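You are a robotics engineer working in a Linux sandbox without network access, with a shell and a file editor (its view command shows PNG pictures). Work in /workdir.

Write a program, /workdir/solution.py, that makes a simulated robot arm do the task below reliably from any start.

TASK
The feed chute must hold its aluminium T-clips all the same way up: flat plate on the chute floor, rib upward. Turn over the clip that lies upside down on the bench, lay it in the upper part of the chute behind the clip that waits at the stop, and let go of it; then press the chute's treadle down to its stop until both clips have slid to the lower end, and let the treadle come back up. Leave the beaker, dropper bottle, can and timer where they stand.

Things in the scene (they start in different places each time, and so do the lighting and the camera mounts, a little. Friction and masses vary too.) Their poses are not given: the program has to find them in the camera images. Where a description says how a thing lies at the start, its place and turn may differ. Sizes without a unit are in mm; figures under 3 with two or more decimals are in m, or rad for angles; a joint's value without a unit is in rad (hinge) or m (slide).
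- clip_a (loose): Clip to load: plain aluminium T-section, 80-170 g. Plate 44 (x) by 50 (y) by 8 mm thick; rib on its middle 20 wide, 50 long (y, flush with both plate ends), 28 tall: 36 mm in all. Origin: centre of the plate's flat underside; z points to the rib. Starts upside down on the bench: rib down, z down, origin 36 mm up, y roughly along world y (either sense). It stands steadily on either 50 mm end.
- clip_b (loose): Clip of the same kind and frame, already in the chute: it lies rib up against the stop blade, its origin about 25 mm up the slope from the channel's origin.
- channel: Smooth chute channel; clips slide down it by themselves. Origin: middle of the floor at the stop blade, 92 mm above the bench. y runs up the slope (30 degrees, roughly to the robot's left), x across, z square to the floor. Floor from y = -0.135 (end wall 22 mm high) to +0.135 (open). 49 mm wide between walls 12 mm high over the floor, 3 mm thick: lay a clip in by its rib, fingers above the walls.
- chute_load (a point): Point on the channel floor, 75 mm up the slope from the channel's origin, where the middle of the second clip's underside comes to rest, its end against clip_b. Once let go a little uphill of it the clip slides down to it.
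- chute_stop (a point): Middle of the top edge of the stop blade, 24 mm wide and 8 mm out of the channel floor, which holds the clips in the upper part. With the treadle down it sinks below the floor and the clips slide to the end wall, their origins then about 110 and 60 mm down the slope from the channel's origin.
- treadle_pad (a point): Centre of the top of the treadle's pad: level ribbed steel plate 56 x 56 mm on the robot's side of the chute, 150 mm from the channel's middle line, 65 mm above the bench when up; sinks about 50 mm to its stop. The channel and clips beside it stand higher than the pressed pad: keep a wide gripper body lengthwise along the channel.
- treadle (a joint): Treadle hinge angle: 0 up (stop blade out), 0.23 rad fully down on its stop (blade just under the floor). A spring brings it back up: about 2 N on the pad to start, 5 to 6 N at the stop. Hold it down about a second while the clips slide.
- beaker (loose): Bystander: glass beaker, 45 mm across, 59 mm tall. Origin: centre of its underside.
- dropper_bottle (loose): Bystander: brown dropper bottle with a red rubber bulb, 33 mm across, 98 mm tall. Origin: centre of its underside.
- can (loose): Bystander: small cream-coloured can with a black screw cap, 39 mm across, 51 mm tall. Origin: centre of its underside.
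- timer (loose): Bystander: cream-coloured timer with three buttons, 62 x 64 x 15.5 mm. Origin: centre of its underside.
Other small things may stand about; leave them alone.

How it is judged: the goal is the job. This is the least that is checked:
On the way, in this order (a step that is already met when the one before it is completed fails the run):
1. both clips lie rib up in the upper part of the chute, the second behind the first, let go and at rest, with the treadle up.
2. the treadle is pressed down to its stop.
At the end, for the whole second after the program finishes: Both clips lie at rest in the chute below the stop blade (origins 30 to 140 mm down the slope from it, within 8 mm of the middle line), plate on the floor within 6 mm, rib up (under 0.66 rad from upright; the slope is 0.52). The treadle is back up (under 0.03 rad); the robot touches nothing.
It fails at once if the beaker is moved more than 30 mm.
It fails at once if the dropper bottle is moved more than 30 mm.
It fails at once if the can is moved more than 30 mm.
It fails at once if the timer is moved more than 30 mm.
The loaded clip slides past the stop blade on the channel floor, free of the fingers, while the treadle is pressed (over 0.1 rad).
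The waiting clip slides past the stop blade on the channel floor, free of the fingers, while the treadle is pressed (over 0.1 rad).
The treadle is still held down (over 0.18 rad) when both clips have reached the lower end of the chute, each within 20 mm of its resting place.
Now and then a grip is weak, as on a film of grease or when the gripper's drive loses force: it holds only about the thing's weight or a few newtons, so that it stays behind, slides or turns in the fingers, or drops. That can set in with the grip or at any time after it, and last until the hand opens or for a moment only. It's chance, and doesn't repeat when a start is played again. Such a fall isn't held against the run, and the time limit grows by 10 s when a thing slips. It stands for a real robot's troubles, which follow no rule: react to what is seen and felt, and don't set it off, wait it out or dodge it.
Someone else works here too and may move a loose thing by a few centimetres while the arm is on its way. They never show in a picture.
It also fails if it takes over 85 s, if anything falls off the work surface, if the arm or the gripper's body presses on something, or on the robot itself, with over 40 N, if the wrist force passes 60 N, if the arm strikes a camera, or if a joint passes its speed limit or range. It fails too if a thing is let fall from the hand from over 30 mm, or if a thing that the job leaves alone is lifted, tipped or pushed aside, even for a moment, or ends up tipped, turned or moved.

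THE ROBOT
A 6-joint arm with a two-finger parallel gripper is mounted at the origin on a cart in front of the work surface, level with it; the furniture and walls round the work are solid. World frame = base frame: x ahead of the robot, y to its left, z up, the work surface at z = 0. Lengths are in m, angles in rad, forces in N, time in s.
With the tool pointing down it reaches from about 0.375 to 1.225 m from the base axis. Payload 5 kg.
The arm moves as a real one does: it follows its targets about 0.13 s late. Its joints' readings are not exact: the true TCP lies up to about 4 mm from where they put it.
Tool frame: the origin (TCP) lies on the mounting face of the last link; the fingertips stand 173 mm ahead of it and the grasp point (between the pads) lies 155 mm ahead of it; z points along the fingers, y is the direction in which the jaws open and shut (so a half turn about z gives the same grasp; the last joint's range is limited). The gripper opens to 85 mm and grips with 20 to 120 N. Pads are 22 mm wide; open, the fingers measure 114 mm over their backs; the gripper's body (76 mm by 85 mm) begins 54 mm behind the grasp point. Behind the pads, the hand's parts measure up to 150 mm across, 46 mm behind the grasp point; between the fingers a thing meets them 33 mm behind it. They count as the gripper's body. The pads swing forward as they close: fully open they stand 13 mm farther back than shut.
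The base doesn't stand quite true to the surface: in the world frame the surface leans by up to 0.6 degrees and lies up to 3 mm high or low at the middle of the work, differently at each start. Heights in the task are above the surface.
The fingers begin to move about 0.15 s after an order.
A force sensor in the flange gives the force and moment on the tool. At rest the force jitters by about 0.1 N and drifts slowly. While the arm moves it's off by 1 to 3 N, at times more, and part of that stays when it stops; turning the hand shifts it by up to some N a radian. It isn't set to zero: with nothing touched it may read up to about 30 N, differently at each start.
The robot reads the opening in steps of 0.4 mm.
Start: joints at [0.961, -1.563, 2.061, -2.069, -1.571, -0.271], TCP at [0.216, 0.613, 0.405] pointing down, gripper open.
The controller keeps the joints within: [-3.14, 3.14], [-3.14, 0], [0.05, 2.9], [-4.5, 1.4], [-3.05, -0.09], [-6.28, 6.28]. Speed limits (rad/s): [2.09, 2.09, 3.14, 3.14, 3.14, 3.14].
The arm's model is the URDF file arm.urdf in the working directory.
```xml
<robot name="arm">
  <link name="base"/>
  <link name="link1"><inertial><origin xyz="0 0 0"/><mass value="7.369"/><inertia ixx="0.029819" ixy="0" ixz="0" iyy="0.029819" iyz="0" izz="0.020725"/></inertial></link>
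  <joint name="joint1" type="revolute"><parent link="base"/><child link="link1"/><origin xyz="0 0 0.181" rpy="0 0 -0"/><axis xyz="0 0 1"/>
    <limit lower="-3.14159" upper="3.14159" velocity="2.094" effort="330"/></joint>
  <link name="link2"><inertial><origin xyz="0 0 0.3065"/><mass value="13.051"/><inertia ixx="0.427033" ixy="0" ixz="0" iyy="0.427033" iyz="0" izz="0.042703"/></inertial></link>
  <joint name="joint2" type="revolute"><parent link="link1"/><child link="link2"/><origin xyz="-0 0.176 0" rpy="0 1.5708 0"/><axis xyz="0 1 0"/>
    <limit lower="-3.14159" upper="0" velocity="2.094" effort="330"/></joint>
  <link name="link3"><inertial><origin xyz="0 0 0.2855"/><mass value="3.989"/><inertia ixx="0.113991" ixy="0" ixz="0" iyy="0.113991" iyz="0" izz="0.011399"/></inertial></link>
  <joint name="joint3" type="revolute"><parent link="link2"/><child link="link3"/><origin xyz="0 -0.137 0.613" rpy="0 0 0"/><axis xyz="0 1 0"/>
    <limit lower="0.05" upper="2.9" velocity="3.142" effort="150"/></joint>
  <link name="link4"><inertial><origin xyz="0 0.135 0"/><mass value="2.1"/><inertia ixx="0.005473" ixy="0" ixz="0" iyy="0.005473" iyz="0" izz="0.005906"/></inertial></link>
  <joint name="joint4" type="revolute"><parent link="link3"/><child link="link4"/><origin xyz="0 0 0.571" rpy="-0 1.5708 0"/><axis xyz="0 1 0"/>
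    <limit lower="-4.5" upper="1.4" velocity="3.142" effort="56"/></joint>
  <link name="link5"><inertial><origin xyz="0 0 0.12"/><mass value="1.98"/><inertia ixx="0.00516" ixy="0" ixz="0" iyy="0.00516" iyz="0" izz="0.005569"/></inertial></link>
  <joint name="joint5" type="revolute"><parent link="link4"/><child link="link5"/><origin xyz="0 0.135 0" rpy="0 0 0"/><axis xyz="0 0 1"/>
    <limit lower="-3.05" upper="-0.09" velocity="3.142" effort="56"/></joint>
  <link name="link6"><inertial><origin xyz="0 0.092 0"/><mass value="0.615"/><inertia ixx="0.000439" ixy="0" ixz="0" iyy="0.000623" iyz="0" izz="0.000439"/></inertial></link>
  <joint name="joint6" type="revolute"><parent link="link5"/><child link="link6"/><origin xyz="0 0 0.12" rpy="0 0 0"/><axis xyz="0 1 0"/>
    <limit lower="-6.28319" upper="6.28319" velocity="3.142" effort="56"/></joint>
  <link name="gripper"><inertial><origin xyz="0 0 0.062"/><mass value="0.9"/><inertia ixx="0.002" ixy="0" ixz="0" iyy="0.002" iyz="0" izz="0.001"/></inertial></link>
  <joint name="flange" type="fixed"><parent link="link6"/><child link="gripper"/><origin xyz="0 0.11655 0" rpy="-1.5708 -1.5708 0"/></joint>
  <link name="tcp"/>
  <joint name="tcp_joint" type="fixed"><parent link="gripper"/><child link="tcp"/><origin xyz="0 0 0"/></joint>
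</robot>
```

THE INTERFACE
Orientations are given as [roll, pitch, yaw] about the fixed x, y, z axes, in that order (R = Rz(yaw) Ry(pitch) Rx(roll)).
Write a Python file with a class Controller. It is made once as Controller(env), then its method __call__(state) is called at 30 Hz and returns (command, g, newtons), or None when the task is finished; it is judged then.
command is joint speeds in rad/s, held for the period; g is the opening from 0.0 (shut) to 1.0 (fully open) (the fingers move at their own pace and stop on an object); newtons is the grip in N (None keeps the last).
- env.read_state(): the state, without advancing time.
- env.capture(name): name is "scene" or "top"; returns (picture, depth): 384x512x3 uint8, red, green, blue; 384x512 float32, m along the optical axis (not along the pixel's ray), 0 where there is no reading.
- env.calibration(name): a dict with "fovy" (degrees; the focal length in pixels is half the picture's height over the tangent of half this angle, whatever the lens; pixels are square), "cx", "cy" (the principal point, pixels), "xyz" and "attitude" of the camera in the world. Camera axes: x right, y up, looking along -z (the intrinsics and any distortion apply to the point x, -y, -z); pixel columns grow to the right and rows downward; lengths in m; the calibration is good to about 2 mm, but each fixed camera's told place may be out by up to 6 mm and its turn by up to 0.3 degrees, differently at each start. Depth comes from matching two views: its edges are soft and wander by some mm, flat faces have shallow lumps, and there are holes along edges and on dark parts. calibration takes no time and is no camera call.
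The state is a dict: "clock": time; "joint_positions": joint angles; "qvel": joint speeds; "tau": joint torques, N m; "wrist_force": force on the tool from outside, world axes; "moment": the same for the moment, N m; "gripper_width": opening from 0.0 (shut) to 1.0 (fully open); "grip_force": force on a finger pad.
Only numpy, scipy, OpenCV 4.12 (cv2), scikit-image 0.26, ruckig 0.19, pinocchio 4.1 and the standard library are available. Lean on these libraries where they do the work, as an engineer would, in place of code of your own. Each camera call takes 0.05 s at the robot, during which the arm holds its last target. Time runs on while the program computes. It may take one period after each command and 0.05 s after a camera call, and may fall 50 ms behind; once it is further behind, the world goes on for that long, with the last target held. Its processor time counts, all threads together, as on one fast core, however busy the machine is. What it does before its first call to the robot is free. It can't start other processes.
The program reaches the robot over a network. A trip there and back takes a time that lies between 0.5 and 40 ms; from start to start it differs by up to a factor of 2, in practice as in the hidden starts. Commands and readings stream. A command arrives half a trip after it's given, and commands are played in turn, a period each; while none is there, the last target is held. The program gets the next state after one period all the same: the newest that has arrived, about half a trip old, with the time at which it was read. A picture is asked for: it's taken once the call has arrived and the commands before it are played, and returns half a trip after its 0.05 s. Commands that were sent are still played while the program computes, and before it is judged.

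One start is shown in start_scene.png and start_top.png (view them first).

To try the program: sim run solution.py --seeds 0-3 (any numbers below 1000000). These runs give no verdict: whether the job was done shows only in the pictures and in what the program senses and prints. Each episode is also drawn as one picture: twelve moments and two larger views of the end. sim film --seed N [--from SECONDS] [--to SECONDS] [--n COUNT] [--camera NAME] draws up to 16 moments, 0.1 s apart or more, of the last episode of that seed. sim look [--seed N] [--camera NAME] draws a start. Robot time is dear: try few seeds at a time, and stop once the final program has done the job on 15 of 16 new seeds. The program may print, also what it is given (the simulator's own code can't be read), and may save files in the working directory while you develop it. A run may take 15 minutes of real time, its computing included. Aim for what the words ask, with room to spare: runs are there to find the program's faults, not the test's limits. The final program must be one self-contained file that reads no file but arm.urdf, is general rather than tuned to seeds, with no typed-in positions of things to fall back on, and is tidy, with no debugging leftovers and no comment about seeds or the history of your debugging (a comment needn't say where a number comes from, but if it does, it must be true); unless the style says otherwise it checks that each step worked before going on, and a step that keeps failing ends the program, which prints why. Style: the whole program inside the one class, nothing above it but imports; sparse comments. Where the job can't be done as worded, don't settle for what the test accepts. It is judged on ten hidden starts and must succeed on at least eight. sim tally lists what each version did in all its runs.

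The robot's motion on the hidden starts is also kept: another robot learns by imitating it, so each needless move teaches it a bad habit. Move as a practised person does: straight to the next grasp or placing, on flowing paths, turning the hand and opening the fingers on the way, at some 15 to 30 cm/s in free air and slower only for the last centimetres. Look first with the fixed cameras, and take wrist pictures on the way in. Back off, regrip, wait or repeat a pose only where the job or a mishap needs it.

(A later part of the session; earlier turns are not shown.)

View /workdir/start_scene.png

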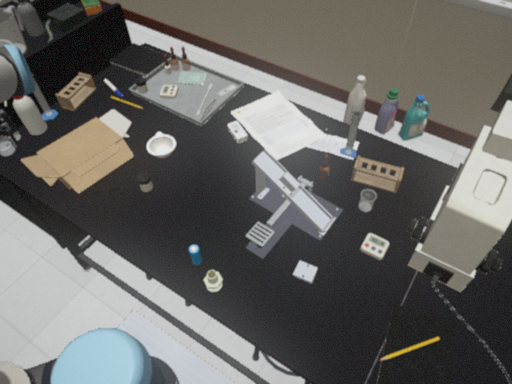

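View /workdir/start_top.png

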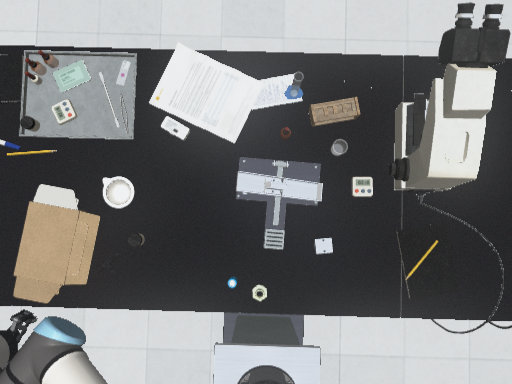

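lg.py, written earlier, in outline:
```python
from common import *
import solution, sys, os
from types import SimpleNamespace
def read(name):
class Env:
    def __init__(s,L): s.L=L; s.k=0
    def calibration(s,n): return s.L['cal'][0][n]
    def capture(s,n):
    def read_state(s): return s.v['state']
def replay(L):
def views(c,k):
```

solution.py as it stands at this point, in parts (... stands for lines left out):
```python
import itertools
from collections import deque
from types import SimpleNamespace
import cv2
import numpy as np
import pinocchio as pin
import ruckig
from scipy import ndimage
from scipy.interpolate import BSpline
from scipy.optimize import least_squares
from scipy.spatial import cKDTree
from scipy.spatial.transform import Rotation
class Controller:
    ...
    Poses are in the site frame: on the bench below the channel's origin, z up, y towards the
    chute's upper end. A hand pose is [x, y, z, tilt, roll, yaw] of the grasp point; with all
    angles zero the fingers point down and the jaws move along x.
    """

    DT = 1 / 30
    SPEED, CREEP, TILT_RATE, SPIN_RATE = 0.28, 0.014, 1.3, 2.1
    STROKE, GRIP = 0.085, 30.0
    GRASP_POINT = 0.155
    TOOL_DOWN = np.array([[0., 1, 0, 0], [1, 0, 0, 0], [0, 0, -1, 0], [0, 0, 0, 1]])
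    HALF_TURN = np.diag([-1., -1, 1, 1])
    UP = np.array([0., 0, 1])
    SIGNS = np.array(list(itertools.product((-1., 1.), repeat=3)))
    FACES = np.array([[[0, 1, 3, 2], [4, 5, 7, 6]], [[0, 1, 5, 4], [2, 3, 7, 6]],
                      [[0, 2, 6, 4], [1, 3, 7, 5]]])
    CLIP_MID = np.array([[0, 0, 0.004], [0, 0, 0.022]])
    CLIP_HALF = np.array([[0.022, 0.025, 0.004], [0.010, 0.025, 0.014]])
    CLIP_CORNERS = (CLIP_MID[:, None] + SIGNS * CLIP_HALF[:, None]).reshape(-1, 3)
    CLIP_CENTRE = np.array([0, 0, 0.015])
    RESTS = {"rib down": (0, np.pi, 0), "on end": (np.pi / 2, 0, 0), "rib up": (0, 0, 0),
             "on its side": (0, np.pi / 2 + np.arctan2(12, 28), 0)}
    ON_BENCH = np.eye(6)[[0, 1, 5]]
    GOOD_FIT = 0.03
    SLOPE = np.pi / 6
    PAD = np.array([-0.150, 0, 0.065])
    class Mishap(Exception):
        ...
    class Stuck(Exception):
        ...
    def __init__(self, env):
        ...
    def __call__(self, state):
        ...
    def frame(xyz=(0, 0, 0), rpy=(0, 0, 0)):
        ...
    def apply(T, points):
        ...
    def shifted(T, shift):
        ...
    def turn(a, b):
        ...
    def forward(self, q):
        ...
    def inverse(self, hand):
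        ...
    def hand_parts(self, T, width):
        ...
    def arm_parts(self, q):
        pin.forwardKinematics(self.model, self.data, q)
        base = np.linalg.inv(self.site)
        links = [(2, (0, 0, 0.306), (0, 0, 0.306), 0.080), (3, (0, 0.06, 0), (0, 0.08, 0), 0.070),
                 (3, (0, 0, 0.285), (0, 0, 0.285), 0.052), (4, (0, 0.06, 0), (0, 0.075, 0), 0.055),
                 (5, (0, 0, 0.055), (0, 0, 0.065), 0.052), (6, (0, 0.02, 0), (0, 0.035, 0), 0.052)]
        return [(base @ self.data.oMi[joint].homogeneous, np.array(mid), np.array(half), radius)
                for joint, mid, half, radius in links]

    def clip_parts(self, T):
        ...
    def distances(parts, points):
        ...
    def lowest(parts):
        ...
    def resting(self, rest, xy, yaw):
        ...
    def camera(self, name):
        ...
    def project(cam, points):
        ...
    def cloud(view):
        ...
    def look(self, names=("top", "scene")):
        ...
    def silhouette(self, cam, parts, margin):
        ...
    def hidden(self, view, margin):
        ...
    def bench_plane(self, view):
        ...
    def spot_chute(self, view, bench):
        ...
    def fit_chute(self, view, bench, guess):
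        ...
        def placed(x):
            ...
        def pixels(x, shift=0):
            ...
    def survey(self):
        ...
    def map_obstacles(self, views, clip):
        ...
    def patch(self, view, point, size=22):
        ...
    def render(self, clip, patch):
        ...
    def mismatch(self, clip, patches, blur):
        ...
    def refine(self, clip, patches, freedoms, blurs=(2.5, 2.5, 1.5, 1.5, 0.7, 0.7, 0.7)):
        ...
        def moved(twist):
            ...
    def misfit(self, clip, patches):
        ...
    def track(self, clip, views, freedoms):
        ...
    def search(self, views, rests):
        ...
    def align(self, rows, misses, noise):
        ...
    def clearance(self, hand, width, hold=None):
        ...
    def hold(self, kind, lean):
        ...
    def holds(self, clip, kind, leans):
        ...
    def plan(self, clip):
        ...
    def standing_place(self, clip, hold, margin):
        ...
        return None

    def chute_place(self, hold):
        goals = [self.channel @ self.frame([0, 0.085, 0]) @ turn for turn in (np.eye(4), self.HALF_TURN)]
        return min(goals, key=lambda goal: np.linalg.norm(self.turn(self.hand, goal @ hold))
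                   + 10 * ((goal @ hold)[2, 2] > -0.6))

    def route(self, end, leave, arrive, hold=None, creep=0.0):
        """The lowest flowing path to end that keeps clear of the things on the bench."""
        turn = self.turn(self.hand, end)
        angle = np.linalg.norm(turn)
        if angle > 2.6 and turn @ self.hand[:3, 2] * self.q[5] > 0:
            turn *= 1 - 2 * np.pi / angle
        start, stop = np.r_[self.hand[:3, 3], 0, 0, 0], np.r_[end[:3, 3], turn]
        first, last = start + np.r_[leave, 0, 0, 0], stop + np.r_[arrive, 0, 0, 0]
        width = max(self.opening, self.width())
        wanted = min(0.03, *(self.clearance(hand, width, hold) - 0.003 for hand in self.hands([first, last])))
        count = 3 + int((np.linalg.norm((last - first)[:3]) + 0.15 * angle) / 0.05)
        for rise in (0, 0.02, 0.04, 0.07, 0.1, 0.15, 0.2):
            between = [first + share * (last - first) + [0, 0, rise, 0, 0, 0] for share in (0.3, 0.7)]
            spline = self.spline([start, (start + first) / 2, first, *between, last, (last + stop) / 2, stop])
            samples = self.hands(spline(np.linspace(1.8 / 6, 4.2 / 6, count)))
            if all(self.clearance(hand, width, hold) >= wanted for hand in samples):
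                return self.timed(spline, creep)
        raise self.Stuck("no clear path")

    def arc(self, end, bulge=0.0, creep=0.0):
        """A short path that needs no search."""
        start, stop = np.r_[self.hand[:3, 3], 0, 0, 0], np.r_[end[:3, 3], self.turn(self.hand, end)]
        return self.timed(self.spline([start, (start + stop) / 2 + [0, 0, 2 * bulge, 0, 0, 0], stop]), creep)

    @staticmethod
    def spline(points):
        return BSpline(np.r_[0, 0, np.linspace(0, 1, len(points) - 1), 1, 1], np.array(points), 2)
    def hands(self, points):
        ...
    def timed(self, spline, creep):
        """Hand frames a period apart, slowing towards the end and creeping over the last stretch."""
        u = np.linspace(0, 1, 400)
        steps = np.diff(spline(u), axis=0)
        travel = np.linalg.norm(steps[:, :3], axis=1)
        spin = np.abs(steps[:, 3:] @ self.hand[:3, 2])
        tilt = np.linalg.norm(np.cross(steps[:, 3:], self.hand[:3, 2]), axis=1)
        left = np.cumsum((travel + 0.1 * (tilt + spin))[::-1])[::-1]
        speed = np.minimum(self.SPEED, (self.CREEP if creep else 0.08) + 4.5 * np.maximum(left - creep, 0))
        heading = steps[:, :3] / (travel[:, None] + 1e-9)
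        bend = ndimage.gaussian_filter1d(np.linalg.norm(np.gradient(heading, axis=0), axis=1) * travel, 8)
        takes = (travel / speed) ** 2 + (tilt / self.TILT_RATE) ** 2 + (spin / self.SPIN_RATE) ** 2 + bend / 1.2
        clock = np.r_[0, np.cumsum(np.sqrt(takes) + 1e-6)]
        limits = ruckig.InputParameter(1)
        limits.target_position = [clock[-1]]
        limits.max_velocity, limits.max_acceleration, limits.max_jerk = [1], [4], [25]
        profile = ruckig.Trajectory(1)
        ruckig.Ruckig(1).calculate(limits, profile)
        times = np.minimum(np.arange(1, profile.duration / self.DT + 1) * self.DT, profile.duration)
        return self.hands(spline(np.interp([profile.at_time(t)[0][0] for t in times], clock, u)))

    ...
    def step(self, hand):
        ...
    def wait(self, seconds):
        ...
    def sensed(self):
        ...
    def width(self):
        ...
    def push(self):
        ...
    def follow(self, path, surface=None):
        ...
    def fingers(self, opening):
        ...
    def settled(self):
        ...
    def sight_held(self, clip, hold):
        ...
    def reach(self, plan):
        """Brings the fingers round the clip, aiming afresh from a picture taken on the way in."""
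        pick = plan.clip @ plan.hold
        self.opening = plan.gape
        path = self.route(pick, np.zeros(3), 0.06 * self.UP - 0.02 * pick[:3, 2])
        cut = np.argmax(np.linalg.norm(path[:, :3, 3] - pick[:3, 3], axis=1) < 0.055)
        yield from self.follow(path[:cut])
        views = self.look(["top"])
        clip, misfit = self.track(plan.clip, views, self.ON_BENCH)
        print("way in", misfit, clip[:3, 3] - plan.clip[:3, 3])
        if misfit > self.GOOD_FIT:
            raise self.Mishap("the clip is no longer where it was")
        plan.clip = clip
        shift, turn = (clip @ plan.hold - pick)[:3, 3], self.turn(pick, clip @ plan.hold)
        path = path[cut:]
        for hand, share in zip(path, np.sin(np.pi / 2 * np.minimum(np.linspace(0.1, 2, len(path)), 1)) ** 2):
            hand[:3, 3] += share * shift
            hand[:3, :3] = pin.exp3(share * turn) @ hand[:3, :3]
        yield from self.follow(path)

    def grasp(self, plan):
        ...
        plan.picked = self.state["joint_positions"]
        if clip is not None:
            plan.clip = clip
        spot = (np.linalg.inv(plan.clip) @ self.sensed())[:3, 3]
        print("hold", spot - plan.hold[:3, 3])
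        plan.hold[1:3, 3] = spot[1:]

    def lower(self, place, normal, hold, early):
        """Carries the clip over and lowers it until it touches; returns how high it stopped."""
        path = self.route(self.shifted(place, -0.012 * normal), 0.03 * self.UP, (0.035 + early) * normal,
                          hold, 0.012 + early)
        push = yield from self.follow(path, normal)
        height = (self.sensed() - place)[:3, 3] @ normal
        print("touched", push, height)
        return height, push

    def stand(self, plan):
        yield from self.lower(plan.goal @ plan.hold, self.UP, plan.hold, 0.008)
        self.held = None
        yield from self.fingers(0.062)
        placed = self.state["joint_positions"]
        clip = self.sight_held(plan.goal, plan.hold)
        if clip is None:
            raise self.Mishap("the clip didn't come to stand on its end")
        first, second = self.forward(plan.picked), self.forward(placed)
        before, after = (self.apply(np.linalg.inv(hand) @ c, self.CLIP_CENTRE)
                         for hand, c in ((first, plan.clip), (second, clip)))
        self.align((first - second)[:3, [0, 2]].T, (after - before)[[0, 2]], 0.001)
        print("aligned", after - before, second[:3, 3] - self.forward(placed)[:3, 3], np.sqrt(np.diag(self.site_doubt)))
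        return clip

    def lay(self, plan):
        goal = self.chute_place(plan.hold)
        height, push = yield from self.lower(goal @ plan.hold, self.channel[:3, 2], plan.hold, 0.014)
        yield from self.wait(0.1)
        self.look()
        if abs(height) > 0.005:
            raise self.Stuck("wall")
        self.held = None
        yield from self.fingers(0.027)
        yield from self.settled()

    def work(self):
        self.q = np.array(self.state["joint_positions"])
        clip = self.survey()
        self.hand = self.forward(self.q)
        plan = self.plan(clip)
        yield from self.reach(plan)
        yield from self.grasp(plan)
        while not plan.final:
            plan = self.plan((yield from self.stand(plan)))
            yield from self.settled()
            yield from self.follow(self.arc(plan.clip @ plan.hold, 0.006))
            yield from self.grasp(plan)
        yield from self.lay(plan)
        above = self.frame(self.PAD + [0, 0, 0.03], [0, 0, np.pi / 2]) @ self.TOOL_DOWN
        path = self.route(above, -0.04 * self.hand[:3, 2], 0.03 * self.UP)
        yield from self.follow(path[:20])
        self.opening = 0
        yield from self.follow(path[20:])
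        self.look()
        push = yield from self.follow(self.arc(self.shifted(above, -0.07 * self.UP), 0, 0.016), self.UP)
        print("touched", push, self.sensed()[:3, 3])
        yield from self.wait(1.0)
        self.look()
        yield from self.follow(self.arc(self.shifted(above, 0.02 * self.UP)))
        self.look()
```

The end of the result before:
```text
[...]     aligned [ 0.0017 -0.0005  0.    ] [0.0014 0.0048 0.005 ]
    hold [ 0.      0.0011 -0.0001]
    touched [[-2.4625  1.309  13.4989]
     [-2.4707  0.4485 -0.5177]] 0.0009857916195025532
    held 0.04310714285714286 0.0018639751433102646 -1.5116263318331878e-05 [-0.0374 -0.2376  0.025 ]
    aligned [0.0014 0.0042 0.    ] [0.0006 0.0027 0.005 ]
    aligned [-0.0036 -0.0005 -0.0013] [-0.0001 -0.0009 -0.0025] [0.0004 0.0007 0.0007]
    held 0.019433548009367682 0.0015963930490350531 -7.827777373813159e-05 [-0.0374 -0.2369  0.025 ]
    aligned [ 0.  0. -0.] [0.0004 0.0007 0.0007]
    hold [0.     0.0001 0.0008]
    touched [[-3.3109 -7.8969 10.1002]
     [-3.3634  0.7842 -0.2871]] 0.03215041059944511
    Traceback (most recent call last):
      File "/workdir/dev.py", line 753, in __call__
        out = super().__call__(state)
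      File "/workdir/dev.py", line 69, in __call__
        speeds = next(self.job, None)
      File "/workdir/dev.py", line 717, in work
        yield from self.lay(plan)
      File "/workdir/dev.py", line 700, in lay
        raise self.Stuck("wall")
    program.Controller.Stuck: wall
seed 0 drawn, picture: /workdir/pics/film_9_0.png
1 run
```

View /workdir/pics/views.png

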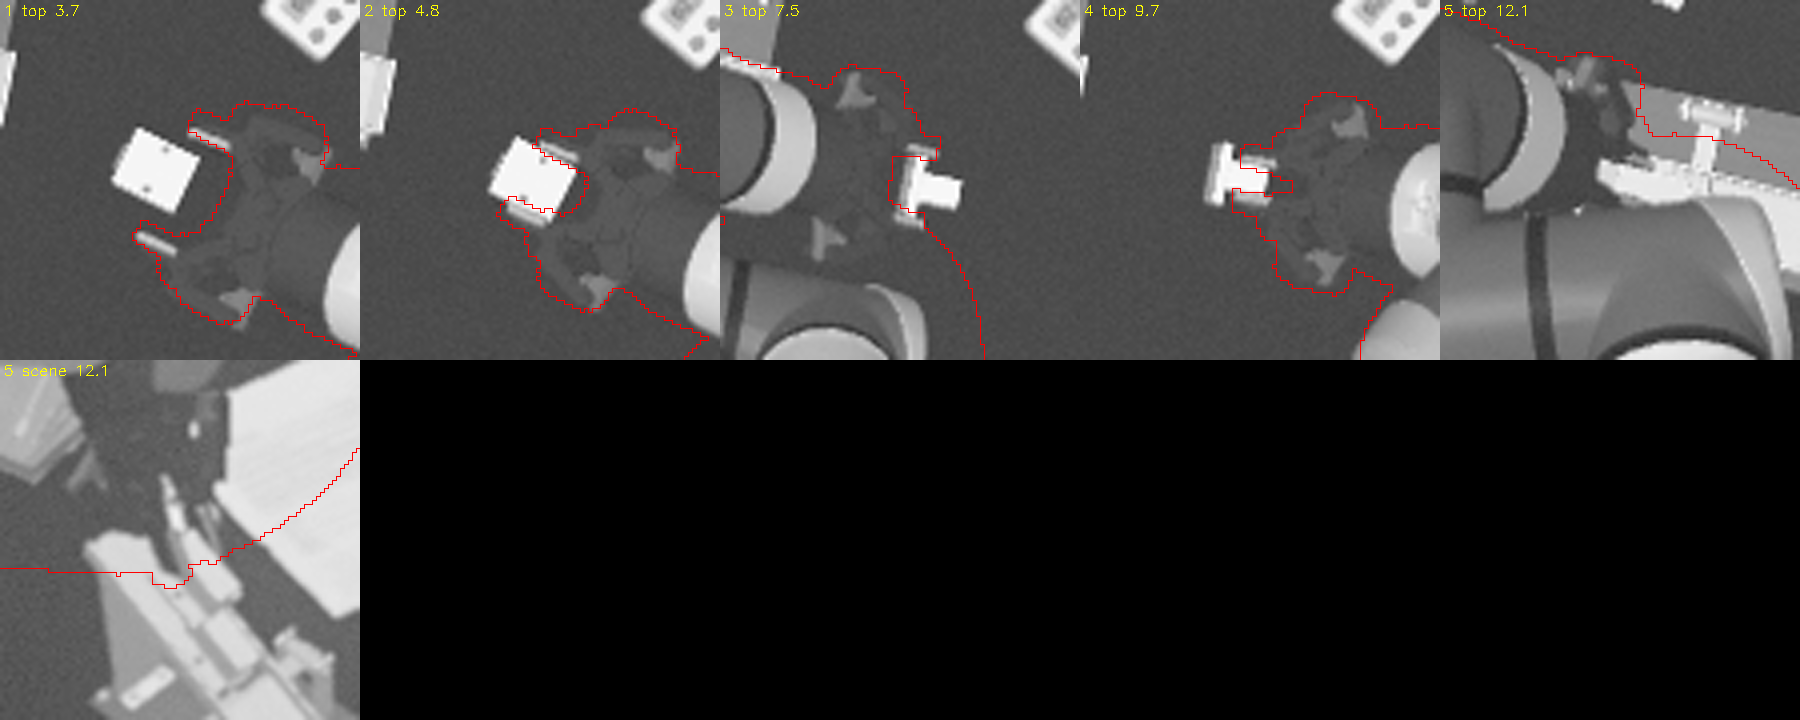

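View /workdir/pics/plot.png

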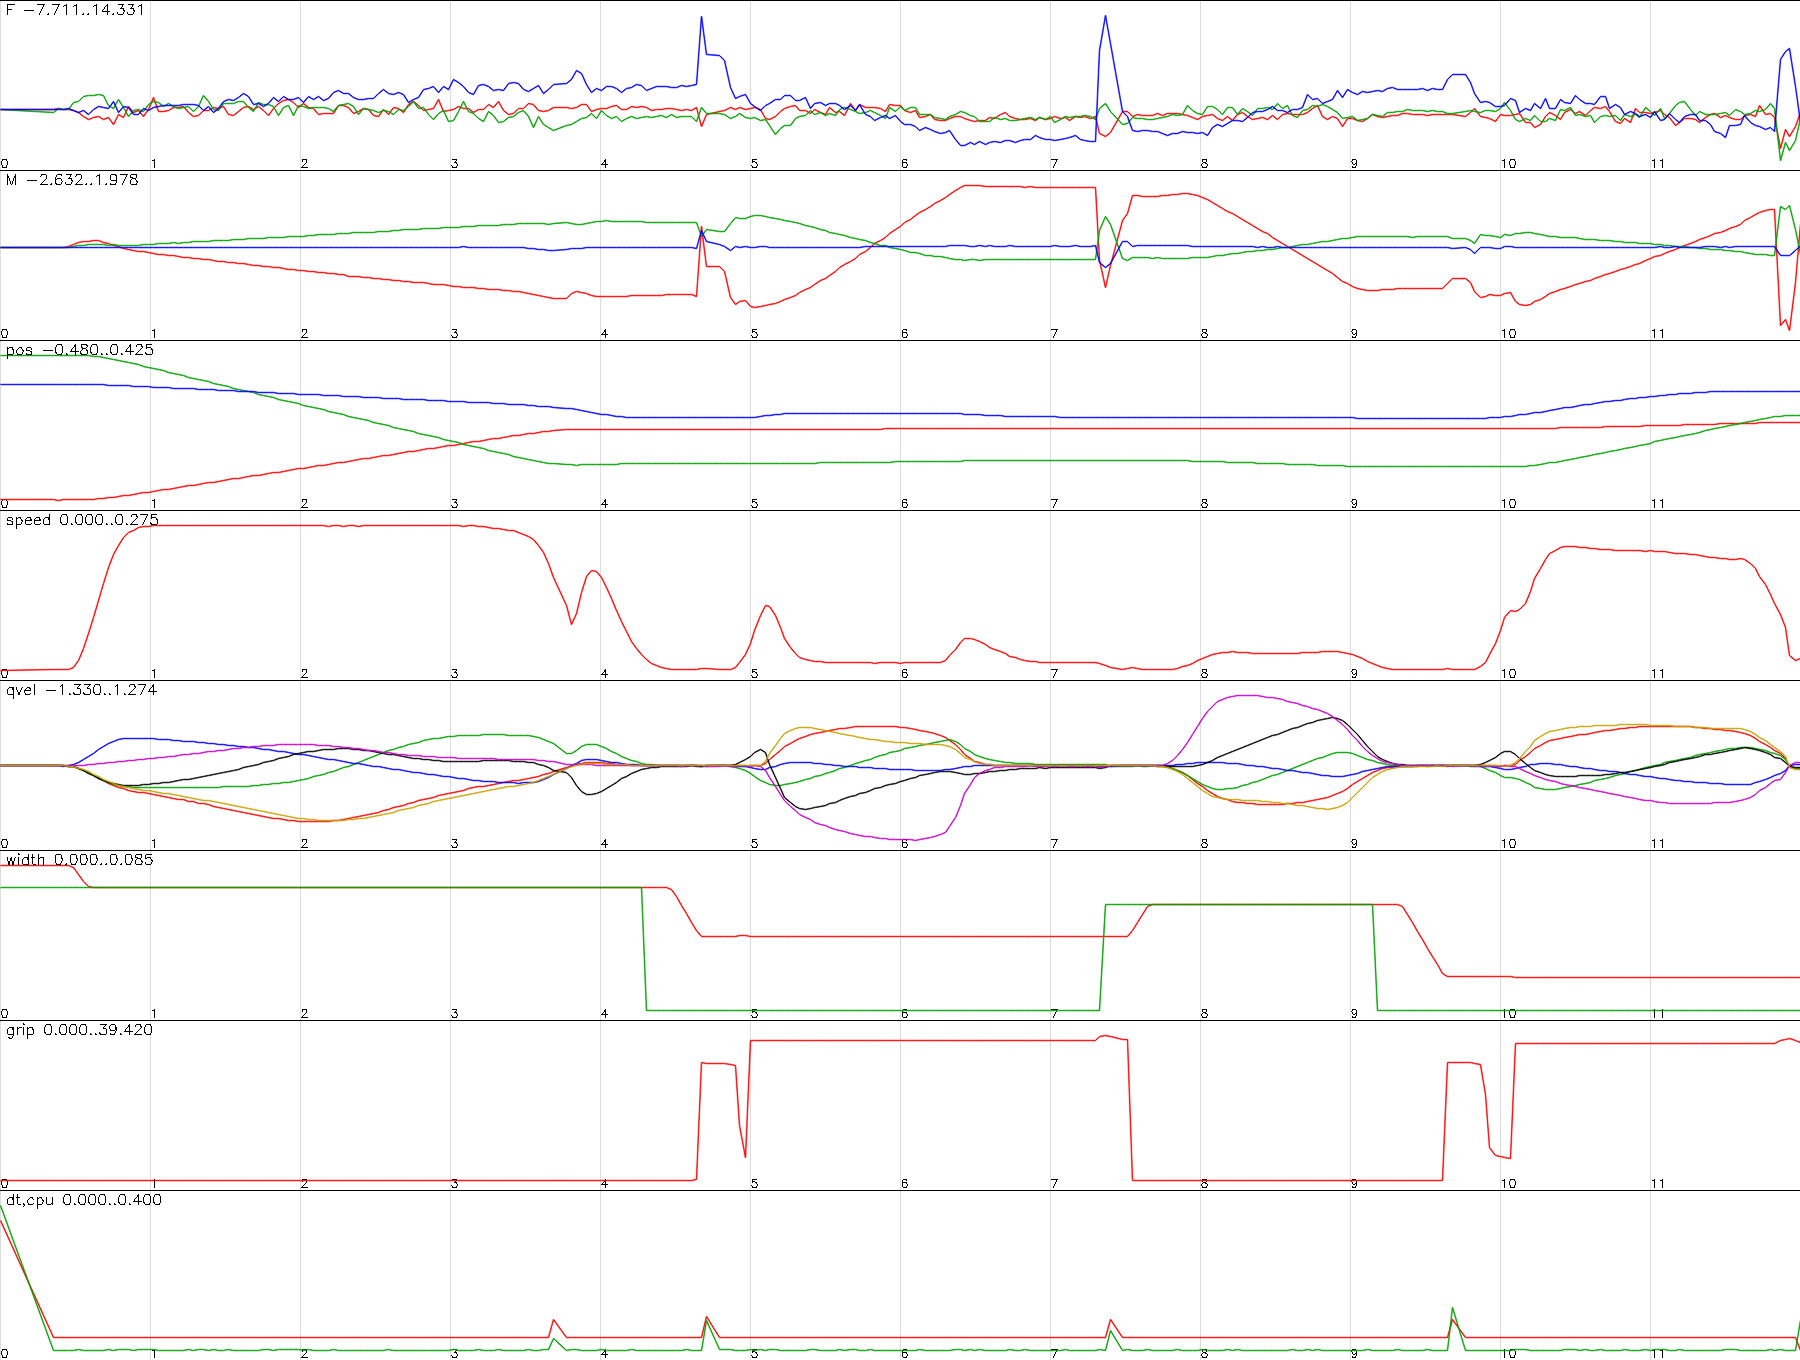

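```bash
cd /workdir; python3 - <<'E'
s=open('solution.py').read()
a=s.index("    def route("); b=s.index("    def arc(")
s=s[:a]+'''    def route(self, end, leave, arrive, hold=None, creep=0.0):
        """The lowest flowing path to end that keeps clear; leave and arrive are offsets to pass by."""
        turn = self.turn(self.hand, end)
        angle = np.linalg.norm(turn)
        if angle > 2.6 and turn @ self.hand[:3, 2] * self.q[5] > 0:
            turn *= 1 - 2 * np.pi / angle
        head = [np.r_[self.hand[:3, 3] + offset, 0, 0, 0] for offset in (0, *leave)]
        tail = [np.r_[end[:3, 3] + offset, turn] for offset in (*arrive, 0)]
        first, last = head[-1], tail[0]
        width = max(self.opening, self.width())
        wanted = min(0.03, *(self.clearance(hand, width, hold) - 0.003 for hand in self.hands([first, last])))
        count = 3 + int((np.linalg.norm((last - first)[:3]) + 0.15 * angle) / 0.04)
        spans = len(head) + len(tail)
        for rise in (0, 0.02, 0.04, 0.07, 0.1, 0.15, 0.2):
            between = [first + share * (last - first) + [0, 0, rise, 0, 0, 0] for share in (0.3, 0.7)]
            spline = self.spline(head + between + tail)
            samples = self.hands(spline(np.linspace(len(leave), spans - len(arrive), count) / spans))
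            if all(self.clearance(hand, width, hold) >= wanted for hand in samples):
                return self.timed(spline, creep)
        raise self.Stuck("no clear path")

'''+s[b:]
s=s.replace("self.route(pick, np.zeros(3), 0.06 * self.UP - 0.02 * pick[:3, 2])","self.route(pick, [], [0.08 * self.UP - 0.03 * pick[:3, 2]])")
s=s.replace('''    def lower(self, place, normal, hold, early):''','''    def lower(self, place, normal, hold, over, early):''')
s=s.replace('''0.03 * self.UP, (0.035 + early) * normal,
                          hold, 0.012 + early)''','''[0.035 * self.UP],
                          [(0.012 + over) * normal, (0.012 + early) * normal], hold, 0.012 + early)''')
s=s.replace("self.UP, plan.hold, 0.008)","self.UP, plan.hold, 0.035, 0.008)").replace("plan.hold, 0.014)","plan.hold, 0.075, 0.014)")
s=s.replace("self.route(above, -0.04 * self.hand[:3, 2], 0.03 * self.UP)","self.route(above, np.outer([0.015, 0.05], self.channel[:3, 2]), [0.05 * self.UP])")
s=s.replace("0.085, 30.0","0.085, 50.0")
s=s.replace("speed = np.minimum(self.SPEED, (self.CREEP if creep else 0.08) + 4.5 * np.maximum(left - creep, 0))","speed = np.minimum(self.SPEED, self.CREEP + 4 * np.maximum(left - creep, 0) if creep else 0.06 + 2.2 * left)")
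s=s.replace('''        links = [(2, (0, 0, 0.306), (0, 0, 0.306), 0.080), (3, (0, 0.06, 0), (0, 0.08, 0), 0.070),
                 (3, (0, 0, 0.285), (0, 0, 0.285), 0.052), (4, (0, 0.06, 0), (0, 0.075, 0), 0.055),
                 (5, (0, 0, 0.055), (0, 0, 0.065), 0.052), (6, (0, 0.02, 0), (0, 0.035, 0), 0.052)]
''','''        links = [(2, (0, 0, 0.306), (0, 0, 0.306), 0.070), (3, (0, 0.06, 0), (0, 0.08, 0), 0.065),
                 (4, (0, 0.06, 0), (0, 0.075, 0), 0.055), (5, (0, 0, 0.055), (0, 0, 0.065), 0.052),
                 (6, (0, 0.02, 0), (0, 0.035, 0), 0.052)]
        links += [(3, (0, 0, z), (0, 0, 0.07), 0.048) for z in (0.07, 0.21, 0.36, 0.50)]
''')
open('solution.py','w').write(s)
E
cat solution.py devtail.py > dev.py; sim run dev.py --seeds 0; python3 lg.py -1
```

View /workdir/pics/views.png

View /workdir/pics/plot.png

```text
seed 0: ran (21.52 s, 0.11 s of it while the program computed)
  peaks (forces smoothed over 0.04 s; joint_speed as a share of its limit): {'wrist_N': 21.02, 'joint_speed': 0.56}
  printed:
    data/r_1799218683112929005.pkl
    way in 0.00286992504159353 [-0.0008 -0.0001  0.    ]
    held 0.042753805620608896 0.00280107918642001 -0.00017120872513990822 [-0.0381 -0.2452  0.036 ]
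    aligned [ 0.0017 -0.0005  0.    ] [0.0014 0.0048 0.005 ]
    hold [ 0.      0.0011 -0.0002]
    touched [[-2.9291  1.766  13.6846]
     [-2.2821  0.8838 -0.5789]] 0.0016159732001966923
    held 0.042753805620608896 0.0018524537793551347 8.934514426694471e-05 [-0.0375 -0.2357  0.025 ]
    aligned [0.0015 0.0046 0.    ] [0.0006 0.0026 0.005 ]
    aligned [-0.0018 -0.0005 -0.0027] [-0.0002 -0.0018 -0.0012] [0.0004 0.0007 0.0007]
    held 0.018726873536299767 0.001744424195510531 -7.785126447719566e-05 [-0.037  -0.2348  0.025 ]
    aligned [-0.0001 -0.      0.    ] [0.0004 0.0007 0.0007]
    hold [-0.0002  0.0001  0.0009]
    touched [[-5.6205 -7.9036 14.6272]
     [-3.6318  1.5883 -0.4961]] -0.0013334012020194681
    touched [[-0.9707  0.2052  6.3434]
     [-0.0478  0.2978  0.0026]] [-0.1487  0.0001  0.0337]
seed 0 drawn, picture: /workdir/pics/film_10_0.png
1 run
```

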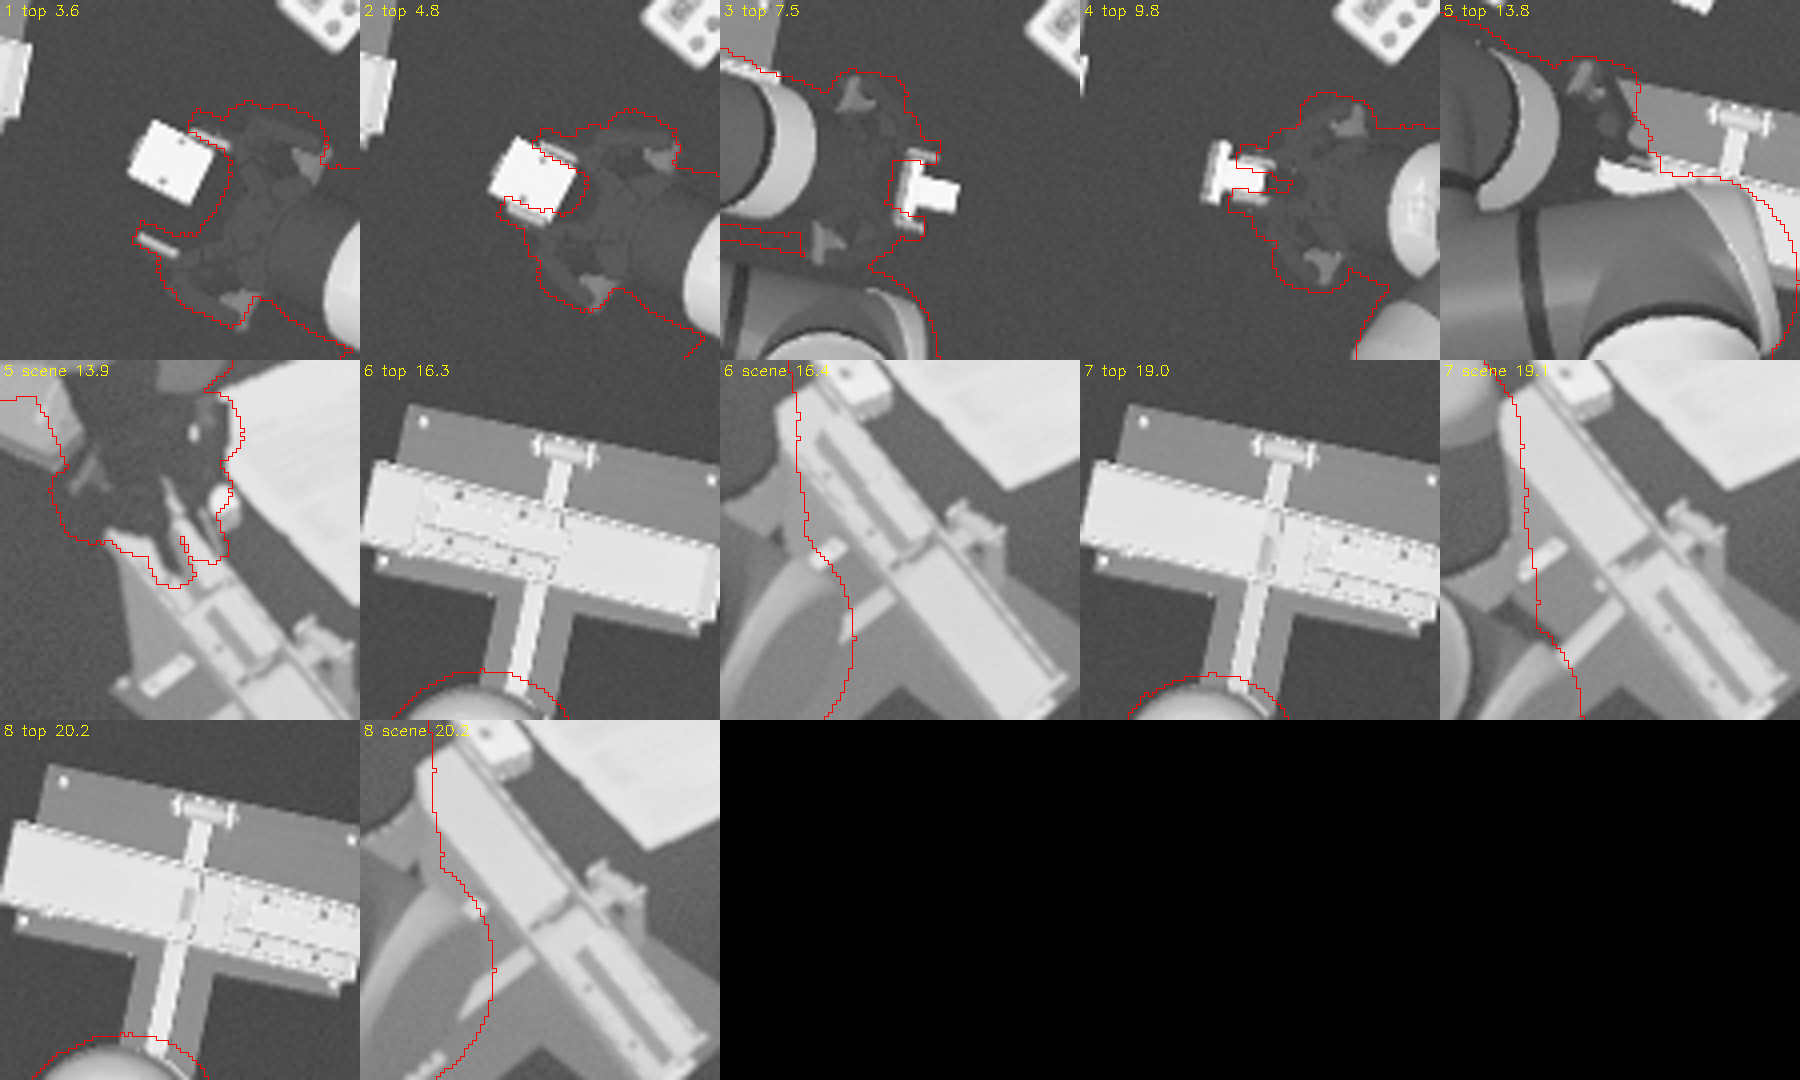

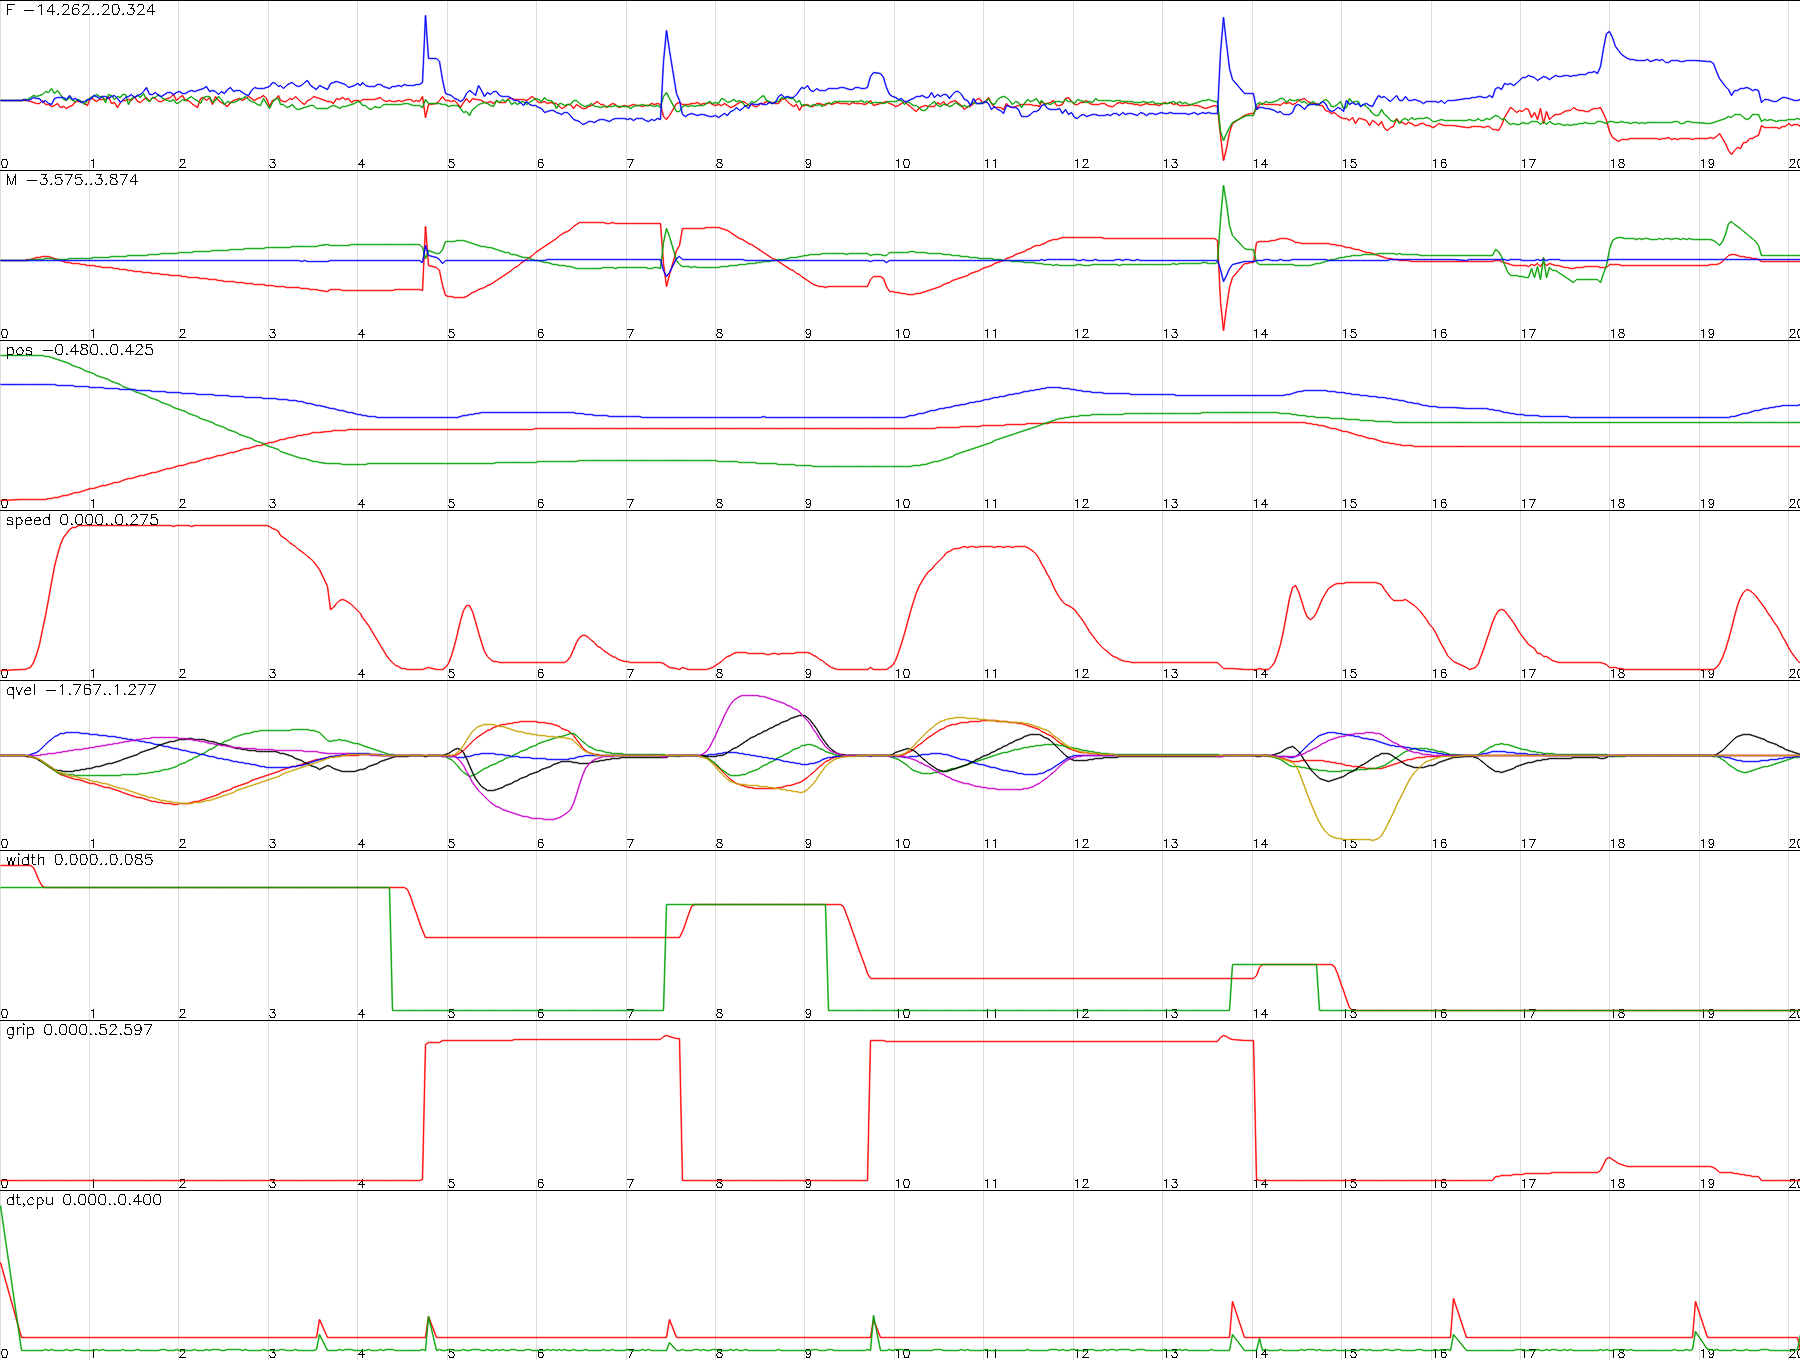

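```bash
cd /workdir; cat > t2.py <<'E'
from lg import *
L=read(-1); c,clip=replay(L)
def cast(c,clip,cam,win):
    rays=cam.rays[win]@(clip[:3,:3].T@cam.pose[:3,:3]).T; eye=(cam.pose[:3,3]-clip[:3,3])@clip[:3,:3]
    out=np.full(rays.shape[:2],np.inf)
    for m,h in zip(c.CLIP_MID,c.CLIP_HALF):
        a,b=(m-h-eye)/rays,(m+h-eye)/rays; n,f=np.minimum(a,b).max(2),np.maximum(a,b).min(2); out=np.where(n<f,np.minimum(out,n),out)
    return out
tiles=[]
for k,T in ((0,clip),(6,c.channel@c.frame([0,.075,0])),(7,c.channel@c.frame([0,-.06,0]))):
  row=[]
  for v in views(c,k):
    u,w=c.project(v.cam,c.apply(T,c.CLIP_CENTRE)).astype(int)-22; win=np.s_[w:w+44,u:u+44]
    e=v.cam.empty_depth[win]; ok=(e>0)&(v.depth[win]>0); b=(e-v.depth[win])*ok; p=np.maximum(e-cast(c,T,v.cam,win),0)
    print(k,v.cam.name,[round(float(np.sqrt(np.mean((b-cv2.GaussianBlur(p,(0,0),s))[ok]**2)))*1e3,2) for s in (.5,1,1.5,2,2.5,3)],np.sqrt(np.mean(b[ok]**2)))
    row+= [b,cv2.GaussianBlur(p,(0,0),1.5)*ok]
  tiles.append(np.hstack(row))
cv2.imwrite('pics/b.png',cv2.resize(cv2.applyColorMap(((np.vstack(tiles)+.02)/.08*255).clip(0,255).astype(np.uint8),cv2.COLORMAP_TURBO),None,fx=7,fy=7,interpolation=0))
for k in (0,6,7,8):
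    v=views(c,k)[0]; out=[]
    for y in (-.11,-.06,.025,.075):
        P=c.apply(c.channel,np.array([[x,y+dy,.036] for x in (-.003,0,.003) for dy in np.linspace(-.012,.012,9)])); u,w=np.round(c.project(v.cam,P)).astype(int).T
        out.append(np.median(c.apply(np.linalg.inv(c.channel),c.cloud(v)[w,u])[v.depth[w,u]>0][:,2]))
    P=np.array([[x,y,.055] for x in np.linspace(-.065,-.04,9) for y in (-.003,0,.003)]); u,w=np.round(c.project(v.cam,P)).astype(int).T
    print(k,np.array(out),np.median(c.cloud(v)[w,u][v.depth[w,u]>0][:,2]),v.seen[w,u].mean())
E
python3 t2.py
```

View /workdir/pics/b.png

```text
0 top [4.81, 4.04, 3.67, 3.6, 3.75, 4.04] 0.012870686
0 scene [3.93, 2.66, 2.19, 2.37, 2.92, 3.58] 0.015970549
6 top [8.36, 8.12, 8.03, 8.0, 8.04, 8.13] 0.012335287
6 scene [150.57, 150.56, 150.56, 150.56, 150.57, 150.58] 0.15105245
7 top [13.52, 13.28, 13.17, 13.1, 13.08, 13.11] 0.017088234
7 scene [17.32, 17.08, 16.96, 16.9, 16.89, 16.9] 0.020562924
0 [0.0036 0.0006 0.03   0.0032] 0.052423473 0.0
6 [0.0036 0.0002 0.0291 0.0348] 0.0530238 1.0
7 [ 0.0337  0.035  -0.0129  0.0021] 0.027812457 1.0
8 [ 0.0357  0.0325 -0.0018  0.0012] 0.05001672 1.0
```

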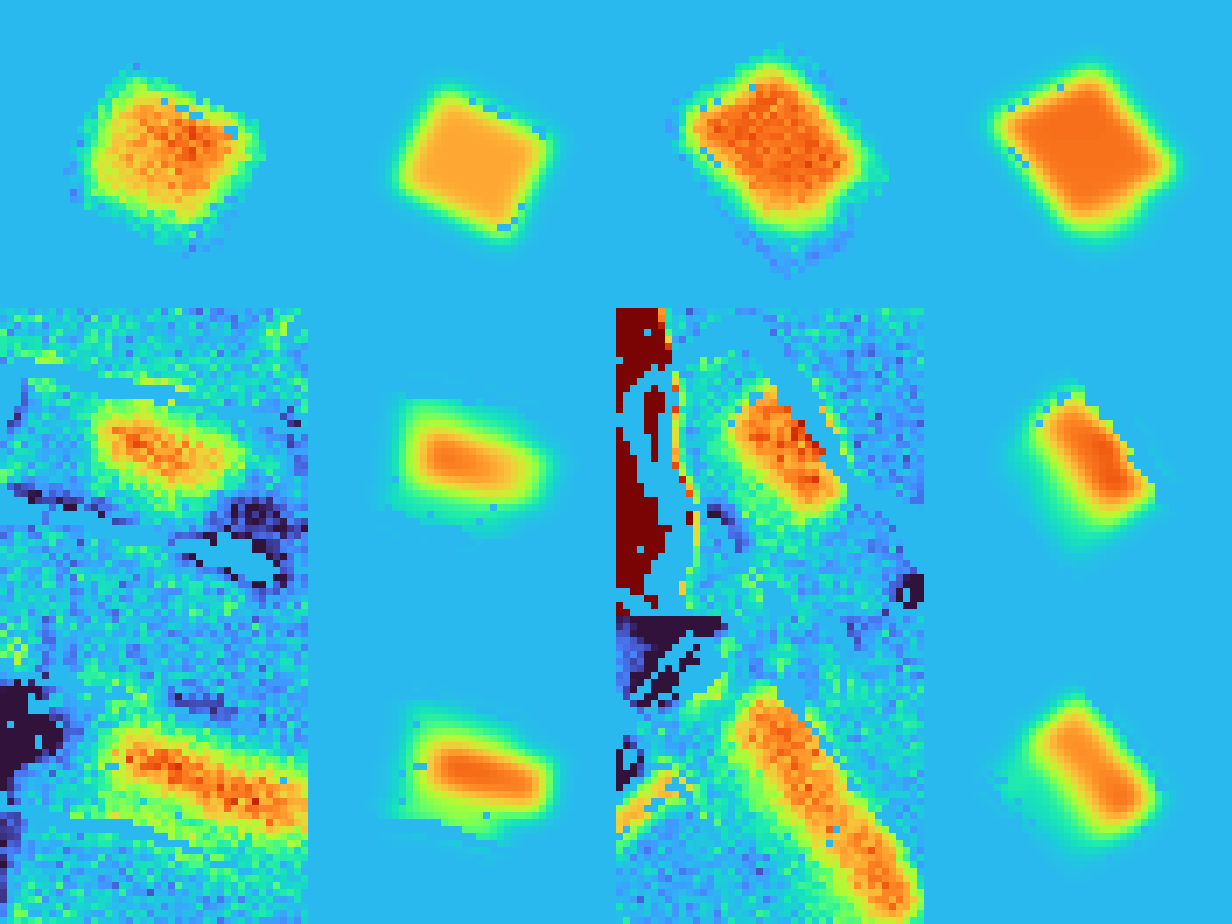

